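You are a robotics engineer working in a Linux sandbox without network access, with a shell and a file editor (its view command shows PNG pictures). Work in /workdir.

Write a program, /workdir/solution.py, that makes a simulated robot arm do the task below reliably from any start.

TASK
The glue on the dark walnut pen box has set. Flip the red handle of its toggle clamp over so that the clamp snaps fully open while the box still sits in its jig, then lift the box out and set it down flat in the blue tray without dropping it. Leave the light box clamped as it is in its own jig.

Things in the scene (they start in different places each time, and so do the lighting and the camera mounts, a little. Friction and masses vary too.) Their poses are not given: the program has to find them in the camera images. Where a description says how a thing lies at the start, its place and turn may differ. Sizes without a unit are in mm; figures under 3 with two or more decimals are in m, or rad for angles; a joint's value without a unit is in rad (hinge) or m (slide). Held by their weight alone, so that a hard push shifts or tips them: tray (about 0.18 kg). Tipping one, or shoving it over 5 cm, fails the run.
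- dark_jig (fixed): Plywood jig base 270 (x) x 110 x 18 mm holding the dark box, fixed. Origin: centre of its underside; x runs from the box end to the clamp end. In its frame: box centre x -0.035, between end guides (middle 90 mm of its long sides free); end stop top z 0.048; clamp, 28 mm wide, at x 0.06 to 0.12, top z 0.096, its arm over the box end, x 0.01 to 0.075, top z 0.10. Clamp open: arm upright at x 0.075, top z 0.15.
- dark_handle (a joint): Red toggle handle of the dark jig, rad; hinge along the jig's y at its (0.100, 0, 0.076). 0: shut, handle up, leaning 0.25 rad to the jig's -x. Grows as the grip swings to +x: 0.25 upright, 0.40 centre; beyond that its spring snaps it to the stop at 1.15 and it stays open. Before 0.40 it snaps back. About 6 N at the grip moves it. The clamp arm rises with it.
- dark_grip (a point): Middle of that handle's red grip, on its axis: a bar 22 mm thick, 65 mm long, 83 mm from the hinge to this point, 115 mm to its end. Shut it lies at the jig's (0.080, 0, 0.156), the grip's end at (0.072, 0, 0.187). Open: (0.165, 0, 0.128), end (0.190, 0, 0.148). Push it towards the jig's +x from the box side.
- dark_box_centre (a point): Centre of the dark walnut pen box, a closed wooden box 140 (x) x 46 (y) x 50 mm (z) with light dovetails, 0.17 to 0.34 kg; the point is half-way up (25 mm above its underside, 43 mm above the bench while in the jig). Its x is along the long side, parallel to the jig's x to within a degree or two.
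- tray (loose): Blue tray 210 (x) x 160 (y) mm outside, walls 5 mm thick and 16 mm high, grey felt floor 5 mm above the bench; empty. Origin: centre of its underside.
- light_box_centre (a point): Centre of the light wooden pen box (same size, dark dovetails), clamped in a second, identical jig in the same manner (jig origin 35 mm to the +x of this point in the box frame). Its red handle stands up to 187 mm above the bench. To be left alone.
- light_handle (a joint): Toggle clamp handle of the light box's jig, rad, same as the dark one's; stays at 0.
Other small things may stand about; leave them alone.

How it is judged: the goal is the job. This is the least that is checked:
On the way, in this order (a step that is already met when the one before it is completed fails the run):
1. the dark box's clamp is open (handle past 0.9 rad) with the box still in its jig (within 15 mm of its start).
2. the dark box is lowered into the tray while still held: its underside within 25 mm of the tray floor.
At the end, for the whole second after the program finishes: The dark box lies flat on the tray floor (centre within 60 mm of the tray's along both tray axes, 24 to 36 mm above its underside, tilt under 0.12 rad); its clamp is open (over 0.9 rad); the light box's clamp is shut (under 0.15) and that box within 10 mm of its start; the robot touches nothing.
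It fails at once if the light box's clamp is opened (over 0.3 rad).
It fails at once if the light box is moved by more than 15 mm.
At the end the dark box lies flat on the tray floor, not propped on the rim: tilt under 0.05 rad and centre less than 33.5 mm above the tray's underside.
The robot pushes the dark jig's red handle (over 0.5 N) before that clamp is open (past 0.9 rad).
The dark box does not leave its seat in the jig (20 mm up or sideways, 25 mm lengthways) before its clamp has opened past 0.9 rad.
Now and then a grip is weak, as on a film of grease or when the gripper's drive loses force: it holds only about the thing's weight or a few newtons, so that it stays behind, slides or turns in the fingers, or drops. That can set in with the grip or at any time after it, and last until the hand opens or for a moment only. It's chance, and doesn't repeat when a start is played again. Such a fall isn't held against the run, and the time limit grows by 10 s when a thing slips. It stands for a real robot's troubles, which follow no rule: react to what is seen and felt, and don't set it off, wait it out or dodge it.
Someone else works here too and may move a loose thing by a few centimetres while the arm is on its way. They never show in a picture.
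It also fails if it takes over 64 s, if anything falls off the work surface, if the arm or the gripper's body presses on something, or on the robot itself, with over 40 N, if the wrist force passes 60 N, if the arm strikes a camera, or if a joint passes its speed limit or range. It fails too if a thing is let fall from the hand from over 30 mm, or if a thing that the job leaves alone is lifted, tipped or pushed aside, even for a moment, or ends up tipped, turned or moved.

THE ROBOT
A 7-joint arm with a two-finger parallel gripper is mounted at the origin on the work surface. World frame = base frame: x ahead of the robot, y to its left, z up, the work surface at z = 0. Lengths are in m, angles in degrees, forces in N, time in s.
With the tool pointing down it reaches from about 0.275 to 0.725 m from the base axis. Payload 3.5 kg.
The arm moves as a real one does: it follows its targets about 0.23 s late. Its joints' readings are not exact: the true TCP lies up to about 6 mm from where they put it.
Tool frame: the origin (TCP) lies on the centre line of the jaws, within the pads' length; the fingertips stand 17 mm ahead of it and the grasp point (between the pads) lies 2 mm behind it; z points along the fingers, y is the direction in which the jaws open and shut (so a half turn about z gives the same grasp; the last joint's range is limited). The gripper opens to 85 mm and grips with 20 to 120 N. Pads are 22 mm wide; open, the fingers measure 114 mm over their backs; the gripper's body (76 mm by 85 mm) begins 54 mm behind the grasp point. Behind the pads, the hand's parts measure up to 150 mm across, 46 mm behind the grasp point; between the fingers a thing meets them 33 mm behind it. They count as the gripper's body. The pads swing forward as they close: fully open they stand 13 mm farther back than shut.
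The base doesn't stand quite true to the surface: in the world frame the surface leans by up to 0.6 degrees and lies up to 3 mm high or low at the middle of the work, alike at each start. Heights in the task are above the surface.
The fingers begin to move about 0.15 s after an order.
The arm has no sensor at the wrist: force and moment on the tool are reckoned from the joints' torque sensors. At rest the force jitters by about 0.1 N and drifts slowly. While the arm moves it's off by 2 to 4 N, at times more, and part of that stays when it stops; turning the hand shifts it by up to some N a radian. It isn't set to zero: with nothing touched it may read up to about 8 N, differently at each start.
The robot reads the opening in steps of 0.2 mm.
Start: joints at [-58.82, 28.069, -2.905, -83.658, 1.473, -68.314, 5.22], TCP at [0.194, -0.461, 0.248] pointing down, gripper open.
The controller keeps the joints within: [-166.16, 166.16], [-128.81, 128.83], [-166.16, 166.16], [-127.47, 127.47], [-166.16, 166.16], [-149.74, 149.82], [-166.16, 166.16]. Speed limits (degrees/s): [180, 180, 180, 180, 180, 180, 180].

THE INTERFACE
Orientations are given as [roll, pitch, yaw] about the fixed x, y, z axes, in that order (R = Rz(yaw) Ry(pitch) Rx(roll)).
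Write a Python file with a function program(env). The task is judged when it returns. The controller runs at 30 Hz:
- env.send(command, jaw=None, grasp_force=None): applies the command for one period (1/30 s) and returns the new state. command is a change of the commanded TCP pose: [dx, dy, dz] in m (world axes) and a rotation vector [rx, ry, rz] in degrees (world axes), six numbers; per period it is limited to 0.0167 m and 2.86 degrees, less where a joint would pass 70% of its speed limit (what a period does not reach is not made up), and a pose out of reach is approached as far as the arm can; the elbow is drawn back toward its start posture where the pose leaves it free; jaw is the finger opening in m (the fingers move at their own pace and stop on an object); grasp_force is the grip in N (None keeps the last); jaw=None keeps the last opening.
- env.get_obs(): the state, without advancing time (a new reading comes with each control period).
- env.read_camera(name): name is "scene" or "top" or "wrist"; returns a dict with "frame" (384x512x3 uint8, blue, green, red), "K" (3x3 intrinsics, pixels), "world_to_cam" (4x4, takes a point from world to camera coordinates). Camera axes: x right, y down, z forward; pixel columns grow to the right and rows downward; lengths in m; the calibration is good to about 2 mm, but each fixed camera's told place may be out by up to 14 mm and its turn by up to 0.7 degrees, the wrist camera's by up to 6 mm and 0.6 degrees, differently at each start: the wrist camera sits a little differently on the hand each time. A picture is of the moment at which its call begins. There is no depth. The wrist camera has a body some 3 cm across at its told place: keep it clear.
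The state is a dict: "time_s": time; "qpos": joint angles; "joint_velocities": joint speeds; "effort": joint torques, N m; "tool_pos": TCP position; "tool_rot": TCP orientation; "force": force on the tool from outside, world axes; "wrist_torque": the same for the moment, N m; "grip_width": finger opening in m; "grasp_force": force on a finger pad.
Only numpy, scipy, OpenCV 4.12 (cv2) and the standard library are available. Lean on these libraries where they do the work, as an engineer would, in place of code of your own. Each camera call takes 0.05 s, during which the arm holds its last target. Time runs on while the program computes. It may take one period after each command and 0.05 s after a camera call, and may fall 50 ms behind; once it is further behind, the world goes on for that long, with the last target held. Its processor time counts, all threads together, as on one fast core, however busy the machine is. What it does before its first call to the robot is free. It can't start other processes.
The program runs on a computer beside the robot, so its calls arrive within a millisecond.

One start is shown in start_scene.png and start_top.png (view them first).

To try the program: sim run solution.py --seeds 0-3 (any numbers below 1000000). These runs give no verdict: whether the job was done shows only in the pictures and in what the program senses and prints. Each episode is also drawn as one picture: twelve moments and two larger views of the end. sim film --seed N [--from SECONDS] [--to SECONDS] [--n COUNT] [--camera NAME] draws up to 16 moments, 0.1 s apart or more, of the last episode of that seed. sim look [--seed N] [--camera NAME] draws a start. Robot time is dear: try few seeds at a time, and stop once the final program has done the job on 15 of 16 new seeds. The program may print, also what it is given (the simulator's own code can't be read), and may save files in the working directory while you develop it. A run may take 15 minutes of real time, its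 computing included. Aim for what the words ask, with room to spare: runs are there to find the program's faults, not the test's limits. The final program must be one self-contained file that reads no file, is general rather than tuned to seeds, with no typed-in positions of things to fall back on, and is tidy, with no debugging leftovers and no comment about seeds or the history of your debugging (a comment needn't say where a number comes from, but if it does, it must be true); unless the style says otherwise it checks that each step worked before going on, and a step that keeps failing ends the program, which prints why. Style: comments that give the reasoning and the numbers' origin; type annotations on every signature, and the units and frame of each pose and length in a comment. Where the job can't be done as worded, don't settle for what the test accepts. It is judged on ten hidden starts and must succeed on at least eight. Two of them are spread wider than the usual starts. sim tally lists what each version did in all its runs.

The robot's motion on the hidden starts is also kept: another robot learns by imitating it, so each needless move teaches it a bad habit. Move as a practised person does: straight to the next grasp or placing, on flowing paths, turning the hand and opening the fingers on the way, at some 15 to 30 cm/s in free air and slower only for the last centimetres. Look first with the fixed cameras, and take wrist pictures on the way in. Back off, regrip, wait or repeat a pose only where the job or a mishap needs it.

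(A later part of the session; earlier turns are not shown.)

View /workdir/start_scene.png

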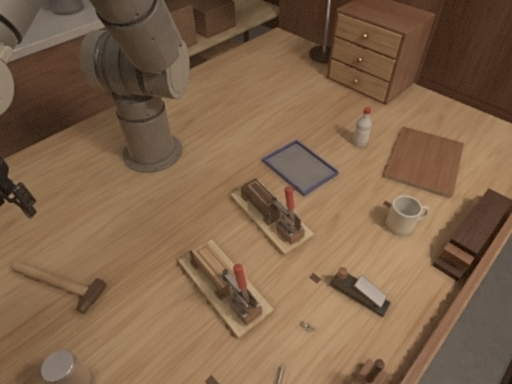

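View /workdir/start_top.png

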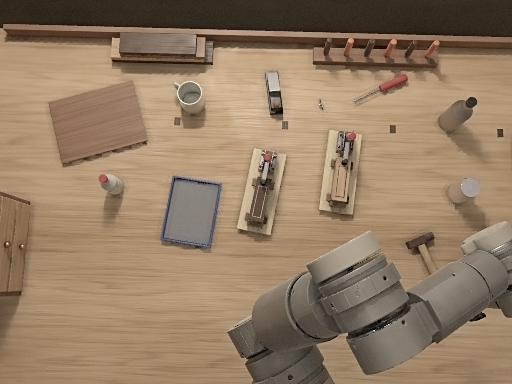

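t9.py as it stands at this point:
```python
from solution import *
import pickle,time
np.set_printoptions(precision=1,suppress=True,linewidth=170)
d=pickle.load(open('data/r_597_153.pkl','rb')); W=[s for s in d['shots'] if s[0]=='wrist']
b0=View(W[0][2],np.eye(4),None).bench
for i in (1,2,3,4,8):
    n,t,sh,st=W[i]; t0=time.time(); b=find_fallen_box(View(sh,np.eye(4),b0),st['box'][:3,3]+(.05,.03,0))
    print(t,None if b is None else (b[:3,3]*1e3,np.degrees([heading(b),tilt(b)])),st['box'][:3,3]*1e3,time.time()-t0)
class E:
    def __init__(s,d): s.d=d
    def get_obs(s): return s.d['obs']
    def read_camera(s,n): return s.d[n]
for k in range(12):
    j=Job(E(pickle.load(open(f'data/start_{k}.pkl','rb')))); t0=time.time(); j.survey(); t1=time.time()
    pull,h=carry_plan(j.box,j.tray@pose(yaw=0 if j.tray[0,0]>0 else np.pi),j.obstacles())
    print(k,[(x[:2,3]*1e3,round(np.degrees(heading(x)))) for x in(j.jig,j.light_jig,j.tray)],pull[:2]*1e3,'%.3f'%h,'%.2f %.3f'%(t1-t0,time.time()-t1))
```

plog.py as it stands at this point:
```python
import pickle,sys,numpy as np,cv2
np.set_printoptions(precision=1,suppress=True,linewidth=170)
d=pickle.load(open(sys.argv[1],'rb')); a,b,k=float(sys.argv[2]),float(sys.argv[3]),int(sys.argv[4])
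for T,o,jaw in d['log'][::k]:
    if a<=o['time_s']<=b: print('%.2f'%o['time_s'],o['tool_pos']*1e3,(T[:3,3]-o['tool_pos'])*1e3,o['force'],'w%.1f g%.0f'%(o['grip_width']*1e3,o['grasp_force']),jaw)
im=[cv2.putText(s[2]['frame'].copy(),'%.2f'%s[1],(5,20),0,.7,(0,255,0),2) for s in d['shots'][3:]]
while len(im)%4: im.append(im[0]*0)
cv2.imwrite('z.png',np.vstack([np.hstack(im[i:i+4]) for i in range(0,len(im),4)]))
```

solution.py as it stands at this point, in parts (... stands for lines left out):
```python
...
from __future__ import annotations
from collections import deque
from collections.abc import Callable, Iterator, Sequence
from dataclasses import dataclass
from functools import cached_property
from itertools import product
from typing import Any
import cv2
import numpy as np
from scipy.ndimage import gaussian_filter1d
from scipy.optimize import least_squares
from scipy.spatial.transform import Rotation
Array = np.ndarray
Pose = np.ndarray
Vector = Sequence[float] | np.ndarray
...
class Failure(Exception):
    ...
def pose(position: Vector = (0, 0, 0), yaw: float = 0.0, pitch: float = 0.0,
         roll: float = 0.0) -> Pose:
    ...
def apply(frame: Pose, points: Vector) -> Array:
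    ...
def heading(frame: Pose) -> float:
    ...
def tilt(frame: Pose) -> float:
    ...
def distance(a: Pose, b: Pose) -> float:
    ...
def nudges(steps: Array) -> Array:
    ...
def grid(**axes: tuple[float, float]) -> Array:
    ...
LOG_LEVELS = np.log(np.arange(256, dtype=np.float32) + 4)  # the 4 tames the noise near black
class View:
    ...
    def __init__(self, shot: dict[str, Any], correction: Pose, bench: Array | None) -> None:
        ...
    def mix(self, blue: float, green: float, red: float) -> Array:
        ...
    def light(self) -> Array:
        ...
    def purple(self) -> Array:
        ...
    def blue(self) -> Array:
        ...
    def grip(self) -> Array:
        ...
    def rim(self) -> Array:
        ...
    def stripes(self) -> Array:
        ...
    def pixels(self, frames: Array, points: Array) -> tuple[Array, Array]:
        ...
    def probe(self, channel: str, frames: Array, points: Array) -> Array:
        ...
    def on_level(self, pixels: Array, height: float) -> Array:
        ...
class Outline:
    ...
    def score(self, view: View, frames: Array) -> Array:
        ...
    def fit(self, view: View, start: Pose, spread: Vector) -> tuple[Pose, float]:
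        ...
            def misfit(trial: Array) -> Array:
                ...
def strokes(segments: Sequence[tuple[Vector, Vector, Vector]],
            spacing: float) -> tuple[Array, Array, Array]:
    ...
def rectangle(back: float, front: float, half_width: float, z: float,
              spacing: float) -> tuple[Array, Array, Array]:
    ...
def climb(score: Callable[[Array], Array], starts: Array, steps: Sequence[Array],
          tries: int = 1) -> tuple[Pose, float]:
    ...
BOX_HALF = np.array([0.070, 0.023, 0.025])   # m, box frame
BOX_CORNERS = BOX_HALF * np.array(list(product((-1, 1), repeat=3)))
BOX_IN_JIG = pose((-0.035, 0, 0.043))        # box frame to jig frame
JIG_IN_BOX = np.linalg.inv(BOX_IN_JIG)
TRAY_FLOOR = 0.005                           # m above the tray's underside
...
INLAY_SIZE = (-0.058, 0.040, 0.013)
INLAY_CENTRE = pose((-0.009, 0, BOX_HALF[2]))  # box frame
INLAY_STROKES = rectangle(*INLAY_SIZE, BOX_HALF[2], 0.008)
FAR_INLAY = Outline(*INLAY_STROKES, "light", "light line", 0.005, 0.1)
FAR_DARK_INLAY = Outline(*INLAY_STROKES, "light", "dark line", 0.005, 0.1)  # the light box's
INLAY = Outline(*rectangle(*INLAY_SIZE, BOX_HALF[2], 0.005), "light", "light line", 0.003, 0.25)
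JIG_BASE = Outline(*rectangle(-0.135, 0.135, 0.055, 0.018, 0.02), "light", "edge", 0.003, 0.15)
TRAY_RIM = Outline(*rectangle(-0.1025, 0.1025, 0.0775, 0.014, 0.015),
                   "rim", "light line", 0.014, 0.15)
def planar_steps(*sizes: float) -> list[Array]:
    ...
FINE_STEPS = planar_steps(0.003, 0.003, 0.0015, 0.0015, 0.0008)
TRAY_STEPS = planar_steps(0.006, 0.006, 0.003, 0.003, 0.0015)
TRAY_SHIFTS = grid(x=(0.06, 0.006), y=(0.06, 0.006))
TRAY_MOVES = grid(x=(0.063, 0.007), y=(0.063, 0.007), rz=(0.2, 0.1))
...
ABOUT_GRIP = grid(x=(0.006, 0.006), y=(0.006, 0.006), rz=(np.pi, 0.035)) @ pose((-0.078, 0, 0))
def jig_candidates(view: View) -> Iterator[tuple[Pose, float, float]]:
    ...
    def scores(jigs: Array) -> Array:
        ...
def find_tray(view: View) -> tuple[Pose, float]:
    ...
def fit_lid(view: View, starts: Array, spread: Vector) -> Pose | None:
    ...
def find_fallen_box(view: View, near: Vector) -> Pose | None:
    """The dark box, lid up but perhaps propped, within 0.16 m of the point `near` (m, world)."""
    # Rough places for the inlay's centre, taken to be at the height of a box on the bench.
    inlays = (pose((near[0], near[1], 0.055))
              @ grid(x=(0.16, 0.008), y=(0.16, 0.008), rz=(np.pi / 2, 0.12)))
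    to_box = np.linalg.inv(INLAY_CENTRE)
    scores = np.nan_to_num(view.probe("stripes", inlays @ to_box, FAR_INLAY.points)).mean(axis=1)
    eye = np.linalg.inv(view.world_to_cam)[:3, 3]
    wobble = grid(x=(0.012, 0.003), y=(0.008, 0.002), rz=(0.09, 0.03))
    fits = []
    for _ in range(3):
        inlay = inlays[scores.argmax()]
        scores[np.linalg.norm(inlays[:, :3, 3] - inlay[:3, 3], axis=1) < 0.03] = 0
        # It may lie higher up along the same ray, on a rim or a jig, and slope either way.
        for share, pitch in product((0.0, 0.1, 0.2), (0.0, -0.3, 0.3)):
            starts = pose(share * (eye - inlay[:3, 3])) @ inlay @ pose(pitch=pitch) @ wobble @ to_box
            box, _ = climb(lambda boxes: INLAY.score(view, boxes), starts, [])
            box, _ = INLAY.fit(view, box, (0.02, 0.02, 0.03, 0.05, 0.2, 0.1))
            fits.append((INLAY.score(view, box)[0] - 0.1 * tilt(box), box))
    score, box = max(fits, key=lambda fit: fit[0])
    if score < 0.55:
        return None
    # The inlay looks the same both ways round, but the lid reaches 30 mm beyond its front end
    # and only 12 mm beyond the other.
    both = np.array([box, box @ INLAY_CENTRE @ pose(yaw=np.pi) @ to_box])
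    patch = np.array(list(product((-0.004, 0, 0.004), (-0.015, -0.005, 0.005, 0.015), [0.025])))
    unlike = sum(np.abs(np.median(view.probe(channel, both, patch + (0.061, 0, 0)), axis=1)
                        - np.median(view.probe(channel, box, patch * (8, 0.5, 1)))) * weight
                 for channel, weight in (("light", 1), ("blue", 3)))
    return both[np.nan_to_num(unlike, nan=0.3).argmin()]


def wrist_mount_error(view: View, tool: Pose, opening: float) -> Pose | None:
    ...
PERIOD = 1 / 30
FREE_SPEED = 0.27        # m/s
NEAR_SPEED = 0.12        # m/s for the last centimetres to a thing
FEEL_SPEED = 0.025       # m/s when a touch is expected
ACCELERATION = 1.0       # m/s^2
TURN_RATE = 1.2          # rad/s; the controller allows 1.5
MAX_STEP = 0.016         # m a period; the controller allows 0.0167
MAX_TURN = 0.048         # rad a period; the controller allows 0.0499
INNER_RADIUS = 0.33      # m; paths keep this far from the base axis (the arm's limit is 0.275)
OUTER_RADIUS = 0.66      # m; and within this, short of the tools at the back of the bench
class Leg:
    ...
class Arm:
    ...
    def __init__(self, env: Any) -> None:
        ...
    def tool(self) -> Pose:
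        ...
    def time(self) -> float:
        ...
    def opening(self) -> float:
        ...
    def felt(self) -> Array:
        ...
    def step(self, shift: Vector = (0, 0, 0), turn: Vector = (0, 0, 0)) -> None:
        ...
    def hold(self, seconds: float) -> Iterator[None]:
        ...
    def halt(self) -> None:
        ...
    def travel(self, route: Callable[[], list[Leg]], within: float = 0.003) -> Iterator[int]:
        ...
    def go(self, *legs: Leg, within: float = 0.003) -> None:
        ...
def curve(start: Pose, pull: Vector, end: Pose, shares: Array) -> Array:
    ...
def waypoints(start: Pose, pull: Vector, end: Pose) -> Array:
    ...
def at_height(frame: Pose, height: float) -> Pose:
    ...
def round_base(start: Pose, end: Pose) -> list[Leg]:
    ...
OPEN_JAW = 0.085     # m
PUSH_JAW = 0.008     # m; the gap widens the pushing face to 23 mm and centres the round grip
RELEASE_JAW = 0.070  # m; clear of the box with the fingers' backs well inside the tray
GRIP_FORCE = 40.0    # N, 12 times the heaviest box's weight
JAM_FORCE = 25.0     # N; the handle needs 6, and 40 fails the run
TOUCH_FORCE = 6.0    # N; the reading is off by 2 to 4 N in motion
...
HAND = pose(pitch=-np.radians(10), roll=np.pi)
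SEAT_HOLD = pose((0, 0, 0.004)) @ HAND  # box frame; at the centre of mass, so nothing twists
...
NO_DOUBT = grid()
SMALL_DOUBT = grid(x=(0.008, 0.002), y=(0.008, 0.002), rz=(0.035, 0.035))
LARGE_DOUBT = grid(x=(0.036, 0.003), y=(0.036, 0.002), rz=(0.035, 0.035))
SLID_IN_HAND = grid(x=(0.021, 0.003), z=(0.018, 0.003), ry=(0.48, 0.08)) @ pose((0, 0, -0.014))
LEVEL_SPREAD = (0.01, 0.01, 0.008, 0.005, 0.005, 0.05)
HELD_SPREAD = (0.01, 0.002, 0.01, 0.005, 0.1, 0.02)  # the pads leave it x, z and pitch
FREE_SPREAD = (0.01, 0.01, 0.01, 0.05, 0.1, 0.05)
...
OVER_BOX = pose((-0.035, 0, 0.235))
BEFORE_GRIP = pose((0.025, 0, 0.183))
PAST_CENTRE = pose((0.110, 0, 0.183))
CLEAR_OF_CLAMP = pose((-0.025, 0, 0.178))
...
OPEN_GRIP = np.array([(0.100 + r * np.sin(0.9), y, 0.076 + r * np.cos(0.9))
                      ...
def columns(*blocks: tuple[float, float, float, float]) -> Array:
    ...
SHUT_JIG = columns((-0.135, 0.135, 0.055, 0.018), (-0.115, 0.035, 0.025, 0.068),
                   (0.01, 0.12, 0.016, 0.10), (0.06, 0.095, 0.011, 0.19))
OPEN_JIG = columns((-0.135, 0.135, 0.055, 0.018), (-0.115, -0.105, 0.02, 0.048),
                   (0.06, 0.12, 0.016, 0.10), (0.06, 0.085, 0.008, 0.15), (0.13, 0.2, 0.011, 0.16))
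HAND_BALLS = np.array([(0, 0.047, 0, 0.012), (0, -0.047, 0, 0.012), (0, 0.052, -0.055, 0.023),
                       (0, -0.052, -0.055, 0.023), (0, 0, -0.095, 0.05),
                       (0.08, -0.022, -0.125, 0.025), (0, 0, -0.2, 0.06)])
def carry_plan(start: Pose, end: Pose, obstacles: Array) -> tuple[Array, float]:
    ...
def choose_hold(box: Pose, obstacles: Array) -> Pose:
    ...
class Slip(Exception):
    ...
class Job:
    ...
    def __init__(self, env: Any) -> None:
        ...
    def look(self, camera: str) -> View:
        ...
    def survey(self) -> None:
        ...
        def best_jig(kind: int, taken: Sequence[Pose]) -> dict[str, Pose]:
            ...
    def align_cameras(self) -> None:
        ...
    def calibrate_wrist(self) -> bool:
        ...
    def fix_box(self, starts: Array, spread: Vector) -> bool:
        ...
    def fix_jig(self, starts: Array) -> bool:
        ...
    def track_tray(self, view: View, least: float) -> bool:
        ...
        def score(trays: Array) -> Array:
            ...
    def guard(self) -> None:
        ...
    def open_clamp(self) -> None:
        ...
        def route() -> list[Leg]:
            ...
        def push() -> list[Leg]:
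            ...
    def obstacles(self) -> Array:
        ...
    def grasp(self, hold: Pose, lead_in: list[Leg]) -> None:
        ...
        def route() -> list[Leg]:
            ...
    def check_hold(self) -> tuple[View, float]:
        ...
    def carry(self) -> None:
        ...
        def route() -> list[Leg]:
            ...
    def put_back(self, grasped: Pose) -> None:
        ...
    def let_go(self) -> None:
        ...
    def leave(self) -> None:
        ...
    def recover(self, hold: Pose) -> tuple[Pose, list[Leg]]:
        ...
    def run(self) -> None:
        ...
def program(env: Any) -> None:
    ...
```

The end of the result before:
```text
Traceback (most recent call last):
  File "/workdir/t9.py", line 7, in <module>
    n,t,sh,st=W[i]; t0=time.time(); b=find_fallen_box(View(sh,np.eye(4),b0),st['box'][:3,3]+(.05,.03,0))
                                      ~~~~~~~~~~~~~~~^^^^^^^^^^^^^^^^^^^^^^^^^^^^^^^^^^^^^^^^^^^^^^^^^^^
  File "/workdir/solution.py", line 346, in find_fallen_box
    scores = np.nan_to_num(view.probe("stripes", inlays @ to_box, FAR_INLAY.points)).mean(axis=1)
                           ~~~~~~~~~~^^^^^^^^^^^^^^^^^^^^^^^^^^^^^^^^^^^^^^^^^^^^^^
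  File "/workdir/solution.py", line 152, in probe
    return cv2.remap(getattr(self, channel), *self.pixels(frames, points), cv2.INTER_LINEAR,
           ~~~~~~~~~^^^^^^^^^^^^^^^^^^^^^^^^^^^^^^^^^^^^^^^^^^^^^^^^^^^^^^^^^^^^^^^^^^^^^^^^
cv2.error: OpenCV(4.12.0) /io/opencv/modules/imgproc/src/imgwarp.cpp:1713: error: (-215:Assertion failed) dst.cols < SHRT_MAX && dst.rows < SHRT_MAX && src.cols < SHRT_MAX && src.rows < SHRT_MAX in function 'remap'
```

```bash
cd /workdir; sed -i 's/grid(x=(0.16, 0.008), y=(0.16, 0.008), rz=(np.pi \/ 2, 0.12))/grid(x=(0.14, 0.008), y=(0.14, 0.008), rz=(np.pi \/ 2, 0.13))/; s/within 0.16 m of the point/within 0.14 m of the point/' solution.py; export OPENBLAS_NUM_THREADS=1; python3 t9.py
```

```text
Traceback (most recent call last):
  File "/workdir/t9.py", line 7, in <module>
    n,t,sh,st=W[i]; t0=time.time(); b=find_fallen_box(View(sh,np.eye(4),b0),st['box'][:3,3]+(.05,.03,0))
                                      ~~~~~~~~~~~~~~~^^^^^^^^^^^^^^^^^^^^^^^^^^^^^^^^^^^^^^^^^^^^^^^^^^^
  File "/workdir/solution.py", line 346, in find_fallen_box
    scores = np.nan_to_num(view.probe("stripes", inlays @ to_box, FAR_INLAY.points)).mean(axis=1)
                           ~~~~~~~~~~^^^^^^^^^^^^^^^^^^^^^^^^^^^^^^^^^^^^^^^^^^^^^^
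  File "/workdir/solution.py", line 152, in probe
    return cv2.remap(getattr(self, channel), *self.pixels(frames, points), cv2.INTER_LINEAR,
           ~~~~~~~~~^^^^^^^^^^^^^^^^^^^^^^^^^^^^^^^^^^^^^^^^^^^^^^^^^^^^^^^^^^^^^^^^^^^^^^^^
cv2.error: OpenCV(4.12.0) /io/opencv/modules/imgproc/src/imgwarp.cpp:1713: error: (-215:Assertion failed) dst.cols < SHRT_MAX && dst.rows < SHRT_MAX && src.cols < SHRT_MAX && src.rows < SHRT_MAX in function 'remap'
```

```bash
cd /workdir; sed -i 's/grid(x=(0.14, 0.008), y=(0.14, 0.008)/grid(x=(0.135, 0.009), y=(0.135, 0.009)/; s/within 0.14 m of the point/within 0.135 m of the point/' solution.py; export OPENBLAS_NUM_THREADS=1; python3 t9.py
```

```text
2.85 (array([552.5, 185.8,  47.7]), array([143.7,   2.9])) [563.2 180.1  43. ] 1.1453466415405273
3.2 (array([566. , 173. ,  48.7]), array([-36.7,   0.1])) [570.4 174.6  43.7] 1.2053875923156738
4.45 None [569.1 173.6  42.7] 1.041853904724121
5.4667 (array([565.3, 171.9,  48.1]), array([-36.7,   0.1])) [569.1 173.6  42.7] 0.9955720901489258
12.4333 (array([ 436.8, -353.2,   33.8]), array([-12.1,   0.8])) [ 438.5 -350.9   33.4] 1.0287261009216309
0 [(array([593.8, 156. ]), -38), (array([458.7, -86.3]), -11), (array([ 434.7, -351.2]), 168)] [209.4 -14.4] 0.121 0.25 0.035
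1 [(array([516.4,  82. ]), 45), (array([396.7, 308.6]), -5), (array([ 577.4, -168. ]), 1)] [534.6 -55.4] 0.101 0.23 0.035
2 [(array([ 465.9, -314.9]), -36), (array([612.5,  98.1]), -13), (array([376.4, 299.5]), 173)] [357.3  -2.5] 0.101 0.23 0.041
3 [(array([465.7, -95.2]), 1), (array([450. , 141.5]), -7), (array([ 487. , -282.9]), 1)] [ 411.  -203.9] 0.101 0.25 0.041
4 [(array([ 467.1, -266.8]), -27), (array([468.2,  53.4]), -25), (array([631.2, 231.9]), 179)] [162.7 140.5] 0.121 0.25 0.042
5 [(array([349.9, 362.7]), -10), (array([ 497.5, -122.5]), -4), (array([568.7, 105.1]), 174)] [209.2 190.4] 0.101 0.26 0.042
6 [(array([ 503.3, -302.4]), -26), (array([452.5, 157.7]), 10), (array([569.6, -14. ]), 175)] [ 520.7 -150.6] 0.101 0.30 0.044
7 [(array([468.7, 198. ]), -22), (array([531.7, -52.8]), -13), (array([ 538.4, -295.2]), 175)] [291.3 -81.6] 0.121 0.34 0.050
8 [(array([499.9, 268.6]), 3), (array([401.2,  66.6]), 8), (array([ 580.2, -323.5]), 174)] [138.8 111. ] 0.153 0.24 0.036
9 [(array([495.3, 307. ]), 19), (array([443.8,  80.4]), 30), (array([ 604.2, -317.5]), 170)] [142.5 124.6] 0.121 0.23 0.034
10 [(array([441.8, 258.8]), -4), (array([532.4, -96.1]), -11), (array([ 553.4, -320.2]), 176)] [ 385.9 -269.7] 0.121 0.23 0.035
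11 [(array([ 478.7, -291.2]), -28), (array([415.4, 129.6]), -2), (array([517.5, -62.8]), 0)] [ 482.6 -168.9] 0.101 0.24 0.040
```

```bash
cd /workdir; python3 - <<'E'
s=open('solution.py').read()
i=s.index("    fits = []\n"); j=s.index("    if score < 0.55")
s=s[:i]+'''    roughs = []
    for _ in range(3):
        inlay = inlays[scores.argmax()]
        scores[np.linalg.norm(inlays[:, :3, 3] - inlay[:3, 3], axis=1) < 0.03] = 0
        # It may lie higher up along the same ray, on a rim or a jig, and slope either way.
        for share, pitch in product((0.0, 0.1, 0.2), (0.0, -0.3, 0.3)):
            centre = pose(share * (eye - inlay[:3, 3])) @ inlay @ pose(pitch=pitch)
            roughs.append(climb(lambda boxes: INLAY.score(view, boxes), centre @ wobble, []))
    fits = [INLAY.fit(view, rough, (0.02, 0.02, 0.03, 0.05, 0.2, 0.1))[0]
            for rough, _ in sorted(roughs, key=lambda rough: -rough[1])[:5]]
    box = max(fits, key=lambda fit: INLAY.score(view, fit)[0] - 0.1 * tilt(fit))
'''+s[j:].replace("if score < 0.55","if INLAY.score(view, box)[0] < 0.55",1)
s=s.replace("rz=(0.09, 0.03))\n","rz=(0.09, 0.03)) @ to_box\n")
open('solution.py','w').write(s)
E
export OPENBLAS_NUM_THREADS=1; python3 t9.py | head -5; cat solution.py rec.py > dev.py; sim run dev.py --seeds 1-4
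```

```text
2.85 (array([552.5, 185.8,  47.7]), array([143.7,   2.9])) [563.2 180.1  43. ] 0.38196587562561035
3.2 (array([566.2, 173. ,  49. ]), array([-36.6,   0.4])) [570.4 174.6  43.7] 0.3229713439941406
4.45 None [569.1 173.6  42.7] 0.35799241065979004
5.4667 (array([565.4, 172. ,  48.2]), array([-36.7,   0.2])) [569.1 173.6  42.7] 0.30619382858276367
12.4333 (array([ 436.8, -353.2,   33.8]), array([-12.1,   0.8])) [ 438.5 -350.9   33.4] 0.3205440044403076
seed 1: ran (10.95 s)
  peaks (forces smoothed over 0.04 s; joint_speed as a share of its limit): {'wrist_N': 23.44, 'joint_speed': 0.21}
  printed:
      box t=2.18 True [ -4.3 -13.9   4.2] -0.5
      box t=2.53 True [ 0.   0.2 -1.2] -0.1
      box t=4.80 True [-0.5 -0.4 -0.4] -0.1
      tray t=5.52 True [-2.  1.  0.] 0.0 sc 0.88
      hold t=6.33 slid 1.4 [ 0.6 -0.   4.8] tilt 0.4 gf 42
      tray t=6.95 True [0. 0. 0.] 0.0 sc 0.87
      hold t=7.30 slid 0.2 [ 0.7 -0.   4.6] tilt 0.1 gf 42
      tray t=7.30 True [-2. -3.  0.] -1.4 sc 0.23
      hold t=7.75 slid 0.2 [ 0.7 -0.   4.6] tilt 0.1 gf 42
      tray t=7.75 True [0. 3. 0.] 0.0 sc 0.66
      let go t=8.50 z above expected 0.9
      tray t=9.60 True [0. 1. 0.] 0.0 sc 0.87
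    done: the clamp is open and the dark box lies in the tray
    data/r_523_68.pkl yaw 44 jigz 3.1 tray [ 0.58  -0.179]
      final [ 0.9 -2.9 30.9] yaw -0.1 tilt 0.7
seed 2: ran (11.17 s, 0.05 s of it while the program computed)
  peaks (forces smoothed over 0.04 s; joint_speed as a share of its limit): {'wrist_N': 17.87, 'joint_speed': 0.3}; upsets: ['tray was moved 19 mm at 7.2 s']
  printed:
      box t=1.13 True [  3.5 -11.8   1.7] 0.2
      box t=1.48 True [-0.1 -0.  -1. ] -0.2
      box t=3.75 True [-1.2 -0.5 -0.3] -0.2
      tray t=4.47 True [0. 0. 0.] -0.7 sc 0.94
      hold t=5.28 slid 3.2 [1.4 0.  3.4] tilt 0.6 gf 42
      tray t=7.23 True [16. -8.  0.] 0.0 sc 0.77
      hold t=7.55 slid 1.2 [ 1.8 -0.1  3.5] tilt 0.8 gf 42
      tray t=7.55 True [1. 6. 0.] 0.0 sc 0.47
      hold t=8.00 slid 1.2 [ 1.5 -0.1  3.2] tilt 0.2 gf 42
      tray t=8.00 True [2. 3. 0.] -0.7 sc 0.67
      let go t=8.72 z above expected 1.7
      tray t=9.82 True [2. 1. 0.] 0.0 sc 0.91
    done: the clamp is open and the dark box lies in the tray
    data/r_461_-327.pkl yaw -37 jigz 0.7 tray [0.393 0.288]
      final [ 1.7  1.1 33.1] yaw -179.9 tilt 1.5
seed 3: ran (10.13 s, 0.05 s of it while the program computed)
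  peaks (forces smoothed over 0.04 s; joint_speed as a share of its limit): {'wrist_N': 10.56, 'joint_speed': 0.24}; upsets: ['tray was moved 25 mm at 1.1 s']
  printed:
      box t=1.63 True [1.4 5.  2.7] -0.6
      box t=1.98 True [-0.3  0.7 -0.9] -0.1
      box t=4.25 True [-0.3 -0.5 -0.2] -0.2
      tray t=5.00 True [-13.  21.   0.] -0.0 sc 0.95
      hold t=5.82 slid 2.5 [0.7 0.1 4.5] tilt 0.9 gf 41
      tray t=6.00 True [0. 0. 0.] -0.7 sc 0.96
      hold t=6.52 slid 1.2 [1.  0.2 4.8] tilt 1.0 gf 41
      tray t=6.52 False [0. 0. 0.] 0.0 sc 0.06
      hold t=7.00 slid 0.9 [1.2 0.3 5. ] tilt 0.8 gf 41
      tray t=7.00 True [-4. -0.  0.] 0.0 sc 0.64
      let go t=7.68 z above expected 1.7
      tray t=8.78 True [0. 0. 0.] -0.7 sc 0.89
    done: the clamp is open and the dark box lies in the tray
    data/r_467_-90.pkl yaw 1 jigz 1.8 tray [ 0.471 -0.257]
      final [-0.2 -0.9 30.5] yaw 0.0 tilt 0.6
seed 4: ran (11.82 s, 0.07 s of it while the program computed)
  peaks (forces smoothed over 0.04 s; joint_speed as a share of its limit): {'wrist_N': 12.42, 'joint_speed': 0.34}
  printed:
      box t=1.23 True [17.4  1.4  2.8] 0.8
      box t=1.61 True [ 0.1  0.4 -0.3] -0.2
      box t=3.91 True [-0.2 -0.3 -0.4] -0.0
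      tray t=4.66 True [0. 0. 0.] -0.0 sc 0.93
      hold t=5.47 slid 1.9 [ 0.6 -0.   3.7] tilt 0.4 gf 42
      tray t=7.79 True [0. 0. 0.] -0.0 sc 0.93
      hold t=8.14 slid 5.0 [-0.1 -0.1  8.4] tilt 0.2 gf 49
      tray t=8.14 True [ 6. -0.  0.] 0.7 sc 0.42
      hold t=8.72 slid 1.5 [0.2 0.  8.8] tilt 0.7 gf 49
      tray t=8.72 True [-8.  0.  0.] -2.1 sc 0.64
      let go t=9.38 z above expected 4.5
      tray t=10.47 True [ 4. -0.  0.] 0.7 sc 0.85
    done: the clamp is open and the dark box lies in the tray
    data/r_485_-273.pkl yaw -26 jigz 2.5 tray [0.648 0.226]
      final [ 3.7 -0.3 33.4] yaw 179.1 tilt 0.9
seed 1 drawn, picture: /workdir/pics/film_19_1.png
seed 2 drawn, picture: /workdir/pics/film_19_2.png
seed 3 drawn, picture: /workdir/pics/film_19_3.png
seed 4 drawn, picture: /workdir/pics/film_19_4.png
4 run
```

```bash
cd /workdir; python3 plog.py data/r_523_68.pkl 5.3 9 1 | awk 'NR>10' | sed -n '1,30p;65,90p'; echo; python3 plog.py data/r_485_-273.pkl 5 9.6 2; cp z.png z2.png;  python3 plog.py data/r_467_-90.pkl 0 0 1
```

View /workdir/z.png

```text
5.70 [496.3  42.8  51.4] [ 1.6  0.5 -1.6] [-1.2  4.5  0.6] w77.2 g0 0.0
5.73 [496.1  42.8  51. ] [ 1.8  0.5 -1.3] [-1.1  4.7  0.9] w72.7 g0 0.0
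5.77 [495.9  42.8  50.8] [ 2.1  0.5 -1. ] [-1.2  4.2  0.8] w68.2 g0 0.0
5.80 [495.8  42.8  50.5] [ 2.2  0.5 -0.8] [-1.1  4.1  0.7] w63.4 g0 0.0
5.83 [495.9  42.9  50.4] [ 2.1  0.5 -0.7] [-1.   4.2  0.6] w58.6 g0 0.0
5.87 [496.1  42.9  50.4] [ 1.8  0.5 -0.7] [-1.2  4.   0.6] w53.6 g0 0.0
5.90 [496.4  42.9  50.4] [ 1.6  0.5 -0.7] [-1.5  4.4  0.5] w48.6 g0 0.0
5.93 [497.   42.7  50.8] [ 1.   0.6 -1.1] [-3.9  4.5 -0.6] w45.5 g42 0.0
5.97 [497.2  42.7  50.8] [ 0.8  0.7 -1. ] [-2.4  4.  -1.5] w45.5 g42 0.0
6.00 [497.4  42.7  50.7] [ 0.6  0.6 -1. ] [-3.   4.1 -1.3] w45.5 g42 0.0
6.03 [497.4  42.8  50.6] [0.5 0.5 0.2] [-4.9  4.5 15.5] w45.6 g44 0.0
6.07 [497.4  42.8  50.6] [0.5 0.5 2.4] [-2.8  4.8  6.9] w45.6 g43 0.0
6.10 [497.4  42.8  50.7] [0.4 0.4 5.7] [-1.8  3.9  2.3] w45.6 g43 0.0
6.13 [497.1  42.8  50.7] [0.5 0.3 9.7] [-0.9  4.5 -1.8] w45.5 g42 0.0
6.17 [496.2  42.9  50.8] [ 1.3  0.1 13.6] [-1.6  4.  -3.1] w45.5 g42 0.0
6.20 [495.1  42.9  51.3] [ 2.3 -0.  17. ] [-2.6  4.8 -5.2] w45.5 g42 0.0
6.23 [494.7  42.6  53. ] [ 2.6  0.2 20.5] [-0.7  3.5 -5.8] w45.5 g42 0.0
6.27 [494.7  42.4  55.7] [ 2.7  0.4 23.7] [-2.1  4.8 -5.3] w45.5 g42 0.0
6.30 [494.6  42.4  59.1] [ 2.7  0.4 26.4] [-2.5  5.3 -5.9] w45.5 g42 0.0
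6.33 [494.7  42.5  63.1] [ 2.6  0.3 28.4] [-1.9  5.3 -5.8] w45.5 g42 0.0
6.42 [495.6  42.3  75.5] [ 2.  -0.5 21.5] [-1.3  5.1 -4.6] w45.5 g42 0.0
6.45 [496.2  42.2  80.7] [ 2.  -2.3 21.2] [-0.5  5.3 -3.7] w45.5 g42 0.0
6.48 [496.9  42.   85.4] [ 3.  -6.4 22.3] [ 1.4  4.4 -4.6] w45.5 g42 0.0
6.52 [497.2  41.7  89.5] [  4.9 -12.1  22.8] [ 0.9  4.7 -4.3] w45.5 g42 0.0
6.55 [497.2  40.9  93.2] [  7.7 -18.9  22.2] [ 0.7  6.8 -5.1] w45.5 g42 0.0
6.58 [497.5  39.4  97.1] [ 10.5 -25.6  20. ] [-0.5  6.9 -4.9] w45.5 g42 0.0
6.62 [498.4  36.7 101.2] [ 12.2 -30.   16.4] [-0.6  6.4 -4.3] w45.5 g42 0.0
6.65 [500.   33.1 105. ] [ 13.5 -34.1  12. ] [-0.5  7.6 -3.2] w45.5 g42 0.0
6.68 [502.2  28.6 108.4] [ 14.4 -38.    7.8] [-1.5  6.8 -3.1] w45.5 g42 0.0
6.72 [504.8  23.1 111.2] [ 15.  -40.9   4.3] [-0.8  6.1 -3.8] w45.5 g42 0.0
8.03 [ 577.9 -182.5   53.3] [ 1.1  1.2 -9.5] [ 2.6  1.4 -2.2] w45.5 g42 0.0
8.07 [ 577.9 -182.5   51.5] [ 1.1  1.2 -8.5] [ 1.8  1.8 -2.1] w45.5 g42 0.0
8.10 [ 577.9 -182.3   49.9] [ 1.1  1.1 -7.8] [ 2.   1.3 -2. ] w45.5 g42 0.0
8.13 [ 577.9 -182.    48.5] [ 1.   0.8 -7.2] [ 2.3  1.8 -1.9] w45.5 g42 0.0
8.17 [ 578.1 -181.5   47.2] [ 0.9  0.3 -6.7] [ 2.7  2.  -2.1] w45.5 g42 0.0
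8.20 [ 578.2 -181.    46. ] [ 0.7 -0.2 -6.3] [ 2.4  2.3 -2.2] w45.5 g42 0.0
8.23 [ 578.4 -180.7   44.9] [ 0.6 -0.5 -6.1] [ 2.2  2.9 -2.6] w45.5 g42 0.0
8.27 [ 578.5 -180.6   43.9] [ 0.5 -0.6 -6. ] [ 1.4  2.4 -2.6] w45.5 g42 0.0
8.30 [ 578.5 -180.6   43. ] [ 0.5 -0.5 -5.9] [ 1.7  1.6 -2. ] w45.5 g42 0.0
8.33 [ 578.4 -180.8   42.1] [ 0.6 -0.3 -5.8] [ 2.3  1.6 -2.2] w45.5 g42 0.0
8.37 [ 578.3 -181.    41.1] [ 0.7 -0.1 -5.7] [ 1.3  1.2 -1.8] w45.5 g42 0.0
8.40 [ 578.2 -181.1   40.2] [ 0.8  0.  -5.6] [ 1.6  1.9 -2.3] w45.5 g42 0.0
8.43 [ 578.1 -181.2   39.3] [ 0.8  0.1 -5.5] [ 1.4  2.  -3.1] w45.5 g42 0.0
8.47 [ 578.2 -181.4   38.6] [ 0.8  0.3 -5.6] [-2.1  3.1  6.2] w45.6 g43 0.0
8.50 [ 578.7 -181.8   38.4] [ 0.3  0.7 -6.3] [-2.2  3.4 11. ] w45.6 g44 0.0
8.53 [ 579.2 -182.1   38.3] [-1.   0.7  0.3] [-4.   4.2 17. ] w45.6 g45 0.07
8.57 [ 579.4 -182.3   38.2] [-1.3  1.   0.3] [-4.1  4.6 18.6] w45.6 g45 0.07
8.60 [ 579.6 -182.4   38.2] [-1.4  1.   0.4] [-4.8  5.7 26. ] w45.6 g46 0.07
8.63 [ 579.5 -182.4   38.2] [-1.4  1.   0.3] [-2.7  5.2 21.9] w45.6 g45 0.07
8.67 [ 579.4 -182.4   38. ] [-1.3  1.   0.5] [3.  0.8 2.1] w47.0 g0 0.07
8.70 [ 578.  -181.9   36.9] [0.1 0.5 1.7] [ 1.   1.6 -0.2] w51.5 g0 0.07
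8.73 [ 577.1 -181.7   36.2] [1.1 0.3 2.3] [ 1.1  2.2 -1.1] w56.3 g0 0.07
8.77 [ 577.  -181.7   36.4] [1.2 0.3 2.1] [ 1.9  2.3 -0.4] w61.1 g0 0.07
8.80 [ 577.  -181.8   36.9] [1.1 0.4 1.7] [ 1.5  2.3 -0.2] w65.9 g0 0.07
8.83 [ 577.1 -181.9   37.2] [1.  0.5 2.5] [ 1.3  2.1 -0.1] w69.4 g0 0.07
8.87 [ 577.2 -181.9   37.5] [1.  0.5 4.4] [ 1.2  2.2 -0.1] w69.9 g0 0.07

5.04 [ 451.4 -257.8   49.5] [ 1.8  0.1 -0.5] [-2.3 -1.4 -0.5] w48.6 g0 0.0
5.11 [ 452.1 -258.1   49.9] [ 1.2  0.4 -0.8] [-3.1 -0.3 -3.1] w45.6 g42 0.0
5.17 [ 452.3 -258.2   49.8] [1.  0.5 0.4] [-2.8 -0.6 -1.1] w45.6 g42 0.0
5.24 [ 452.3 -258.2   49.8] [0.7 0.4 6. ] [-2.4 -0.7 -0.6] w45.6 g42 0.0
5.31 [ 451.4 -257.7   49.9] [ 1.2 -0.2 13.8] [-1.7 -1.3 -4.6] w45.6 g42 0.0
5.38 [ 449.8 -257.    52. ] [ 2.6 -0.9 20.8] [-2.8 -0.1 -6.2] w45.6 g42 0.0
5.44 [ 449.8 -257.4   58.3] [ 2.5 -0.6 26.6] [-2.5 -0.1 -5.9] w45.6 g42 0.0
5.56 [ 450.7 -258.3   74.9] [ 1.5  0.3 21.9] [-3.1 -0.7 -5.7] w45.6 g42 0.0
5.62 [ 451.6 -258.7   84.9] [ 0.5  0.7 26.3] [-2.9 -1.2 -5.2] w45.6 g42 0.0
5.69 [ 451.3 -258.3   93.2] [-2.3  5.1 31.8] [-2.  -1.7 -6. ] w45.6 g42 0.0
5.76 [ 450.2 -257.1  103.3] [-6.5 12.3 29.6] [-3.1 -1.8 -6.5] w45.6 g42 0.0
5.83 [ 449.1 -254.4  114.9] [-11.8  19.8  21.7] [-3.  -2.7 -4.6] w45.6 g42 0.0
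5.89 [ 447.7 -250.   125.6] [-18.2  28.2  11.5] [-1.9 -3.5 -2.8] w45.6 g42 0.0
5.96 [ 442.8 -242.2  132.3] [-21.9  36.    3.3] [-1.5 -4.5 -3.5] w45.6 g42 0.0
6.03 [ 435.4 -230.7  135.4] [-23.   40.2  -1.5] [-1.7 -2.2 -4.8] w45.6 g42 0.0
6.09 [ 428.  -217.3  136.3] [-24.3  42.6  -4.1] [-1.4 -3.1 -4.4] w45.6 g42 0.0
6.16 [ 420.2 -202.7  136.1] [-24.2  44.2  -5. ] [-1.6 -3.4 -4.2] w45.6 g42 0.0
6.22 [ 412.1 -187.4  135.2] [-23.1  45.5  -4.9] [-2.  -3.  -3.2] w45.6 g42 0.0
6.29 [ 404.4 -171.6  134.4] [-22.3  46.2  -4.8] [-2.  -3.4 -3.4] w45.6 g42 0.0
6.36 [ 397.2 -155.4  133.6] [-21.   46.9  -4.6] [-3.  -4.6 -3. ] w45.6 g42 0.0
6.42 [ 390.3 -138.9  132.9] [-18.8  47.8  -4.2] [-2.9 -2.9 -3.6] w45.6 g42 0.0
6.49 [ 384.1 -122.   132.3] [-17.3  48.3  -4. ] [-2.3 -2.8 -4.3] w45.6 g42 0.0
6.56 [ 378.7 -104.9  131.8] [-15.4  48.7  -3.8] [-2.8 -2.3 -3.1] w45.6 g42 0.0
6.62 [373.7 -87.5 131.3] [-12.   49.3  -3.5] [-2.  -4.5 -4.1] w45.6 g42 0.0
6.69 [369.8 -70.1 130.9] [-9.4 49.9 -3.3] [-1.2 -3.5 -4.9] w45.6 g42 0.0
6.76 [367.  -52.4 130.6] [-7.  50.1 -3.2] [-1.2 -2.7 -4. ] w45.6 g42 0.0
6.83 [365.4 -34.5 131.1] [-2.5 49.9 -3.7] [-1.8 -1.9 -2.6] w45.6 g42 0.0
6.89 [364.8 -16.8 131.1] [ 0.9 50.  -3.8] [-1.2 -3.8 -4.2] w45.6 g42 0.0
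6.96 [364.5   0.7 130.4] [ 7.3 49.3 -3.3] [-2.9 -4.3 -4.6] w45.6 g42 0.0
7.03 [366.2  18.2 130.1] [13.  48.2 -2.9] [-3.9 -1.8 -3.8] w45.6 g42 0.0
7.09 [370.3  35.3 130. ] [17.4 47.  -2.9] [-2.8 -3.5 -3.9] w45.6 g42 0.0
7.16 [376.3  51.5 130.2] [22.7 44.8 -3.1] [-2.  -2.2 -5. ] w45.6 g42 0.0
7.22 [383.6  66.4 130.4] [26.6 43.8 -3.4] [-2.5 -3.  -3.7] w45.6 g42 0.0
7.29 [392.6  81.6 130.4] [29.8 41.7 -3.3] [-0.6 -2.2 -4. ] w45.6 g42 0.0
7.36 [402.8  96.4 130.3] [34.  37.9 -3.3] [-1.7 -1.8 -4.3] w45.6 g42 0.0
7.42 [414.1 109.9 130.3] [37.  35.3 -3.3] [-3.4 -2.3 -4.5] w45.6 g42 0.0
7.49 [426.4 122.7 130.2] [39.5 32.5 -3.2] [-3.4 -2.4 -5.3] w45.6 g42 0.0
7.56 [439.6 135.1 130.1] [42.3 28.3 -3.1] [-3.3 -1.4 -3.6] w45.6 g42 0.0
7.62 [453.7 145.8 130. ] [44.3 25.7 -3. ] [-1.6 -2.9 -5.2] w45.6 g42 0.0
7.69 [468.5 155.5 129.9] [45.5 24.3 -2.9] [-2.8 -2.7 -4.6] w45.6 g42 0.0
7.76 [483.9 164.5 129.8] [46.6 22.5 -2.8] [-0.4 -1.7 -4.4] w45.8 g25 0.0
7.88 [511.4 179.1 129.5] [36.1 13.7 -2.5] [-1.2 -1.4 -5. ] w45.3 g49 0.0
7.94 [526.2 185.5 129.2] [41.7 14.2 -2.2] [-1.2 -1.  -4.2] w45.3 g49 0.0
8.01 [538.6 190.5 129.2] [53.2 17.3 -2.2] [-2.5 -1.5 -4.1] w45.3 g49 0.0
8.07 [554.3 195.9 129.1] [56.6 18.3 -2.1] [-3.3 -3.1 -4.4] w45.3 g49 0.0
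8.14 [573.7 203.2 129.2] [51.3 15.8 -2.8] [-1.2 -2.1 -4.6] w45.3 g49 0.0
8.26 [604.3 214.4 128.1] [31.3  8.2 -4.9] [ 0.1 -0.6 -3.3] w45.3 g49 0.0
8.32 [615.8 217.8 126.6] [ 28.2   7.5 -12.1] [-2.7 -1.6 -3.8] w45.3 g49 0.0
8.39 [625.6 220.6 124.4] [ 20.4   5.1 -21.9] [-0.8 -1.6 -2.5] w45.3 g49 0.0
8.46 [633.9 222.9 119. ] [ 13.    2.8 -25.9] [-1.5 -1.5 -3.3] w45.3 g49 0.0
8.53 [638.3 224.  110.6] [  9.4   1.8 -26.7] [-0.8 -1.8 -3.6] w45.3 g49 0.0
8.59 [640.7 224.4 100.7] [  7.8   1.4 -26.1] [-0.9 -2.8 -3.7] w45.3 g49 0.0
8.66 [642.7 224.7  91. ] [  6.7   1.1 -25.7] [-0.6 -3.6 -3.4] w45.3 g49 0.0
8.72 [644.5 225.   81.9] [  5.6   0.9 -24.3] [-1.3 -2.8 -3.3] w45.3 g49 0.0
8.84 [646.7 225.2  67. ] [  2.9   0.7 -14.7] [-1.1 -4.1 -4.2] w45.3 g49 0.0
8.91 [646.9 225.   60.7] [ -3.3   1.  -10.2] [-0.4 -2.9 -2.6] w45.3 g49 0.0
8.97 [646.5 225.1  56.7] [-4.3  1.  -7.9] [-1.3 -3.1 -3.9] w45.3 g49 0.0
9.04 [646.2 225.8  54.6] [-4.   0.3 -7.5] [-0.7 -2.9 -3.4] w45.3 g49 0.0
9.11 [645.1 226.3  53. ] [-2.8 -0.2 -7.6] [-0.1 -2.1 -2.4] w45.3 g49 0.0
9.18 [643.5 226.   50.7] [-1.3  0.  -6.9] [-1.3 -1.6 -2.5] w45.3 g49 0.0
9.24 [642.5 225.7  48.4] [-0.4  0.3 -6.3] [-0.6 -1.8 -2.1] w45.3 g49 0.0
9.31 [642.  225.8  46.3] [ 0.1  0.3 -5.9] [-1.5 -2.6 -2.4] w45.3 g49 0.0
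9.38 [642.7 226.   45.6] [-0.5  0.1 -6.8] [-3.6 -2.9  6.9] w45.3 g51 0.0
9.44 [643.1 226.2  44.7] [-1.  -0.3  0.9] [-4.8 -2.4 12.4] w45.3 g51 0.07
9.51 [643.1 226.2  44.8] [-0.9 -0.4  0.9] [-0.6 -2.7  3.6] w45.3 g50 0.07
9.57 [641.7 225.8  43.6] [0.4 0.1 2.1] [-1.1 -3.6 -0.2] w51.3 g0 0.07
```

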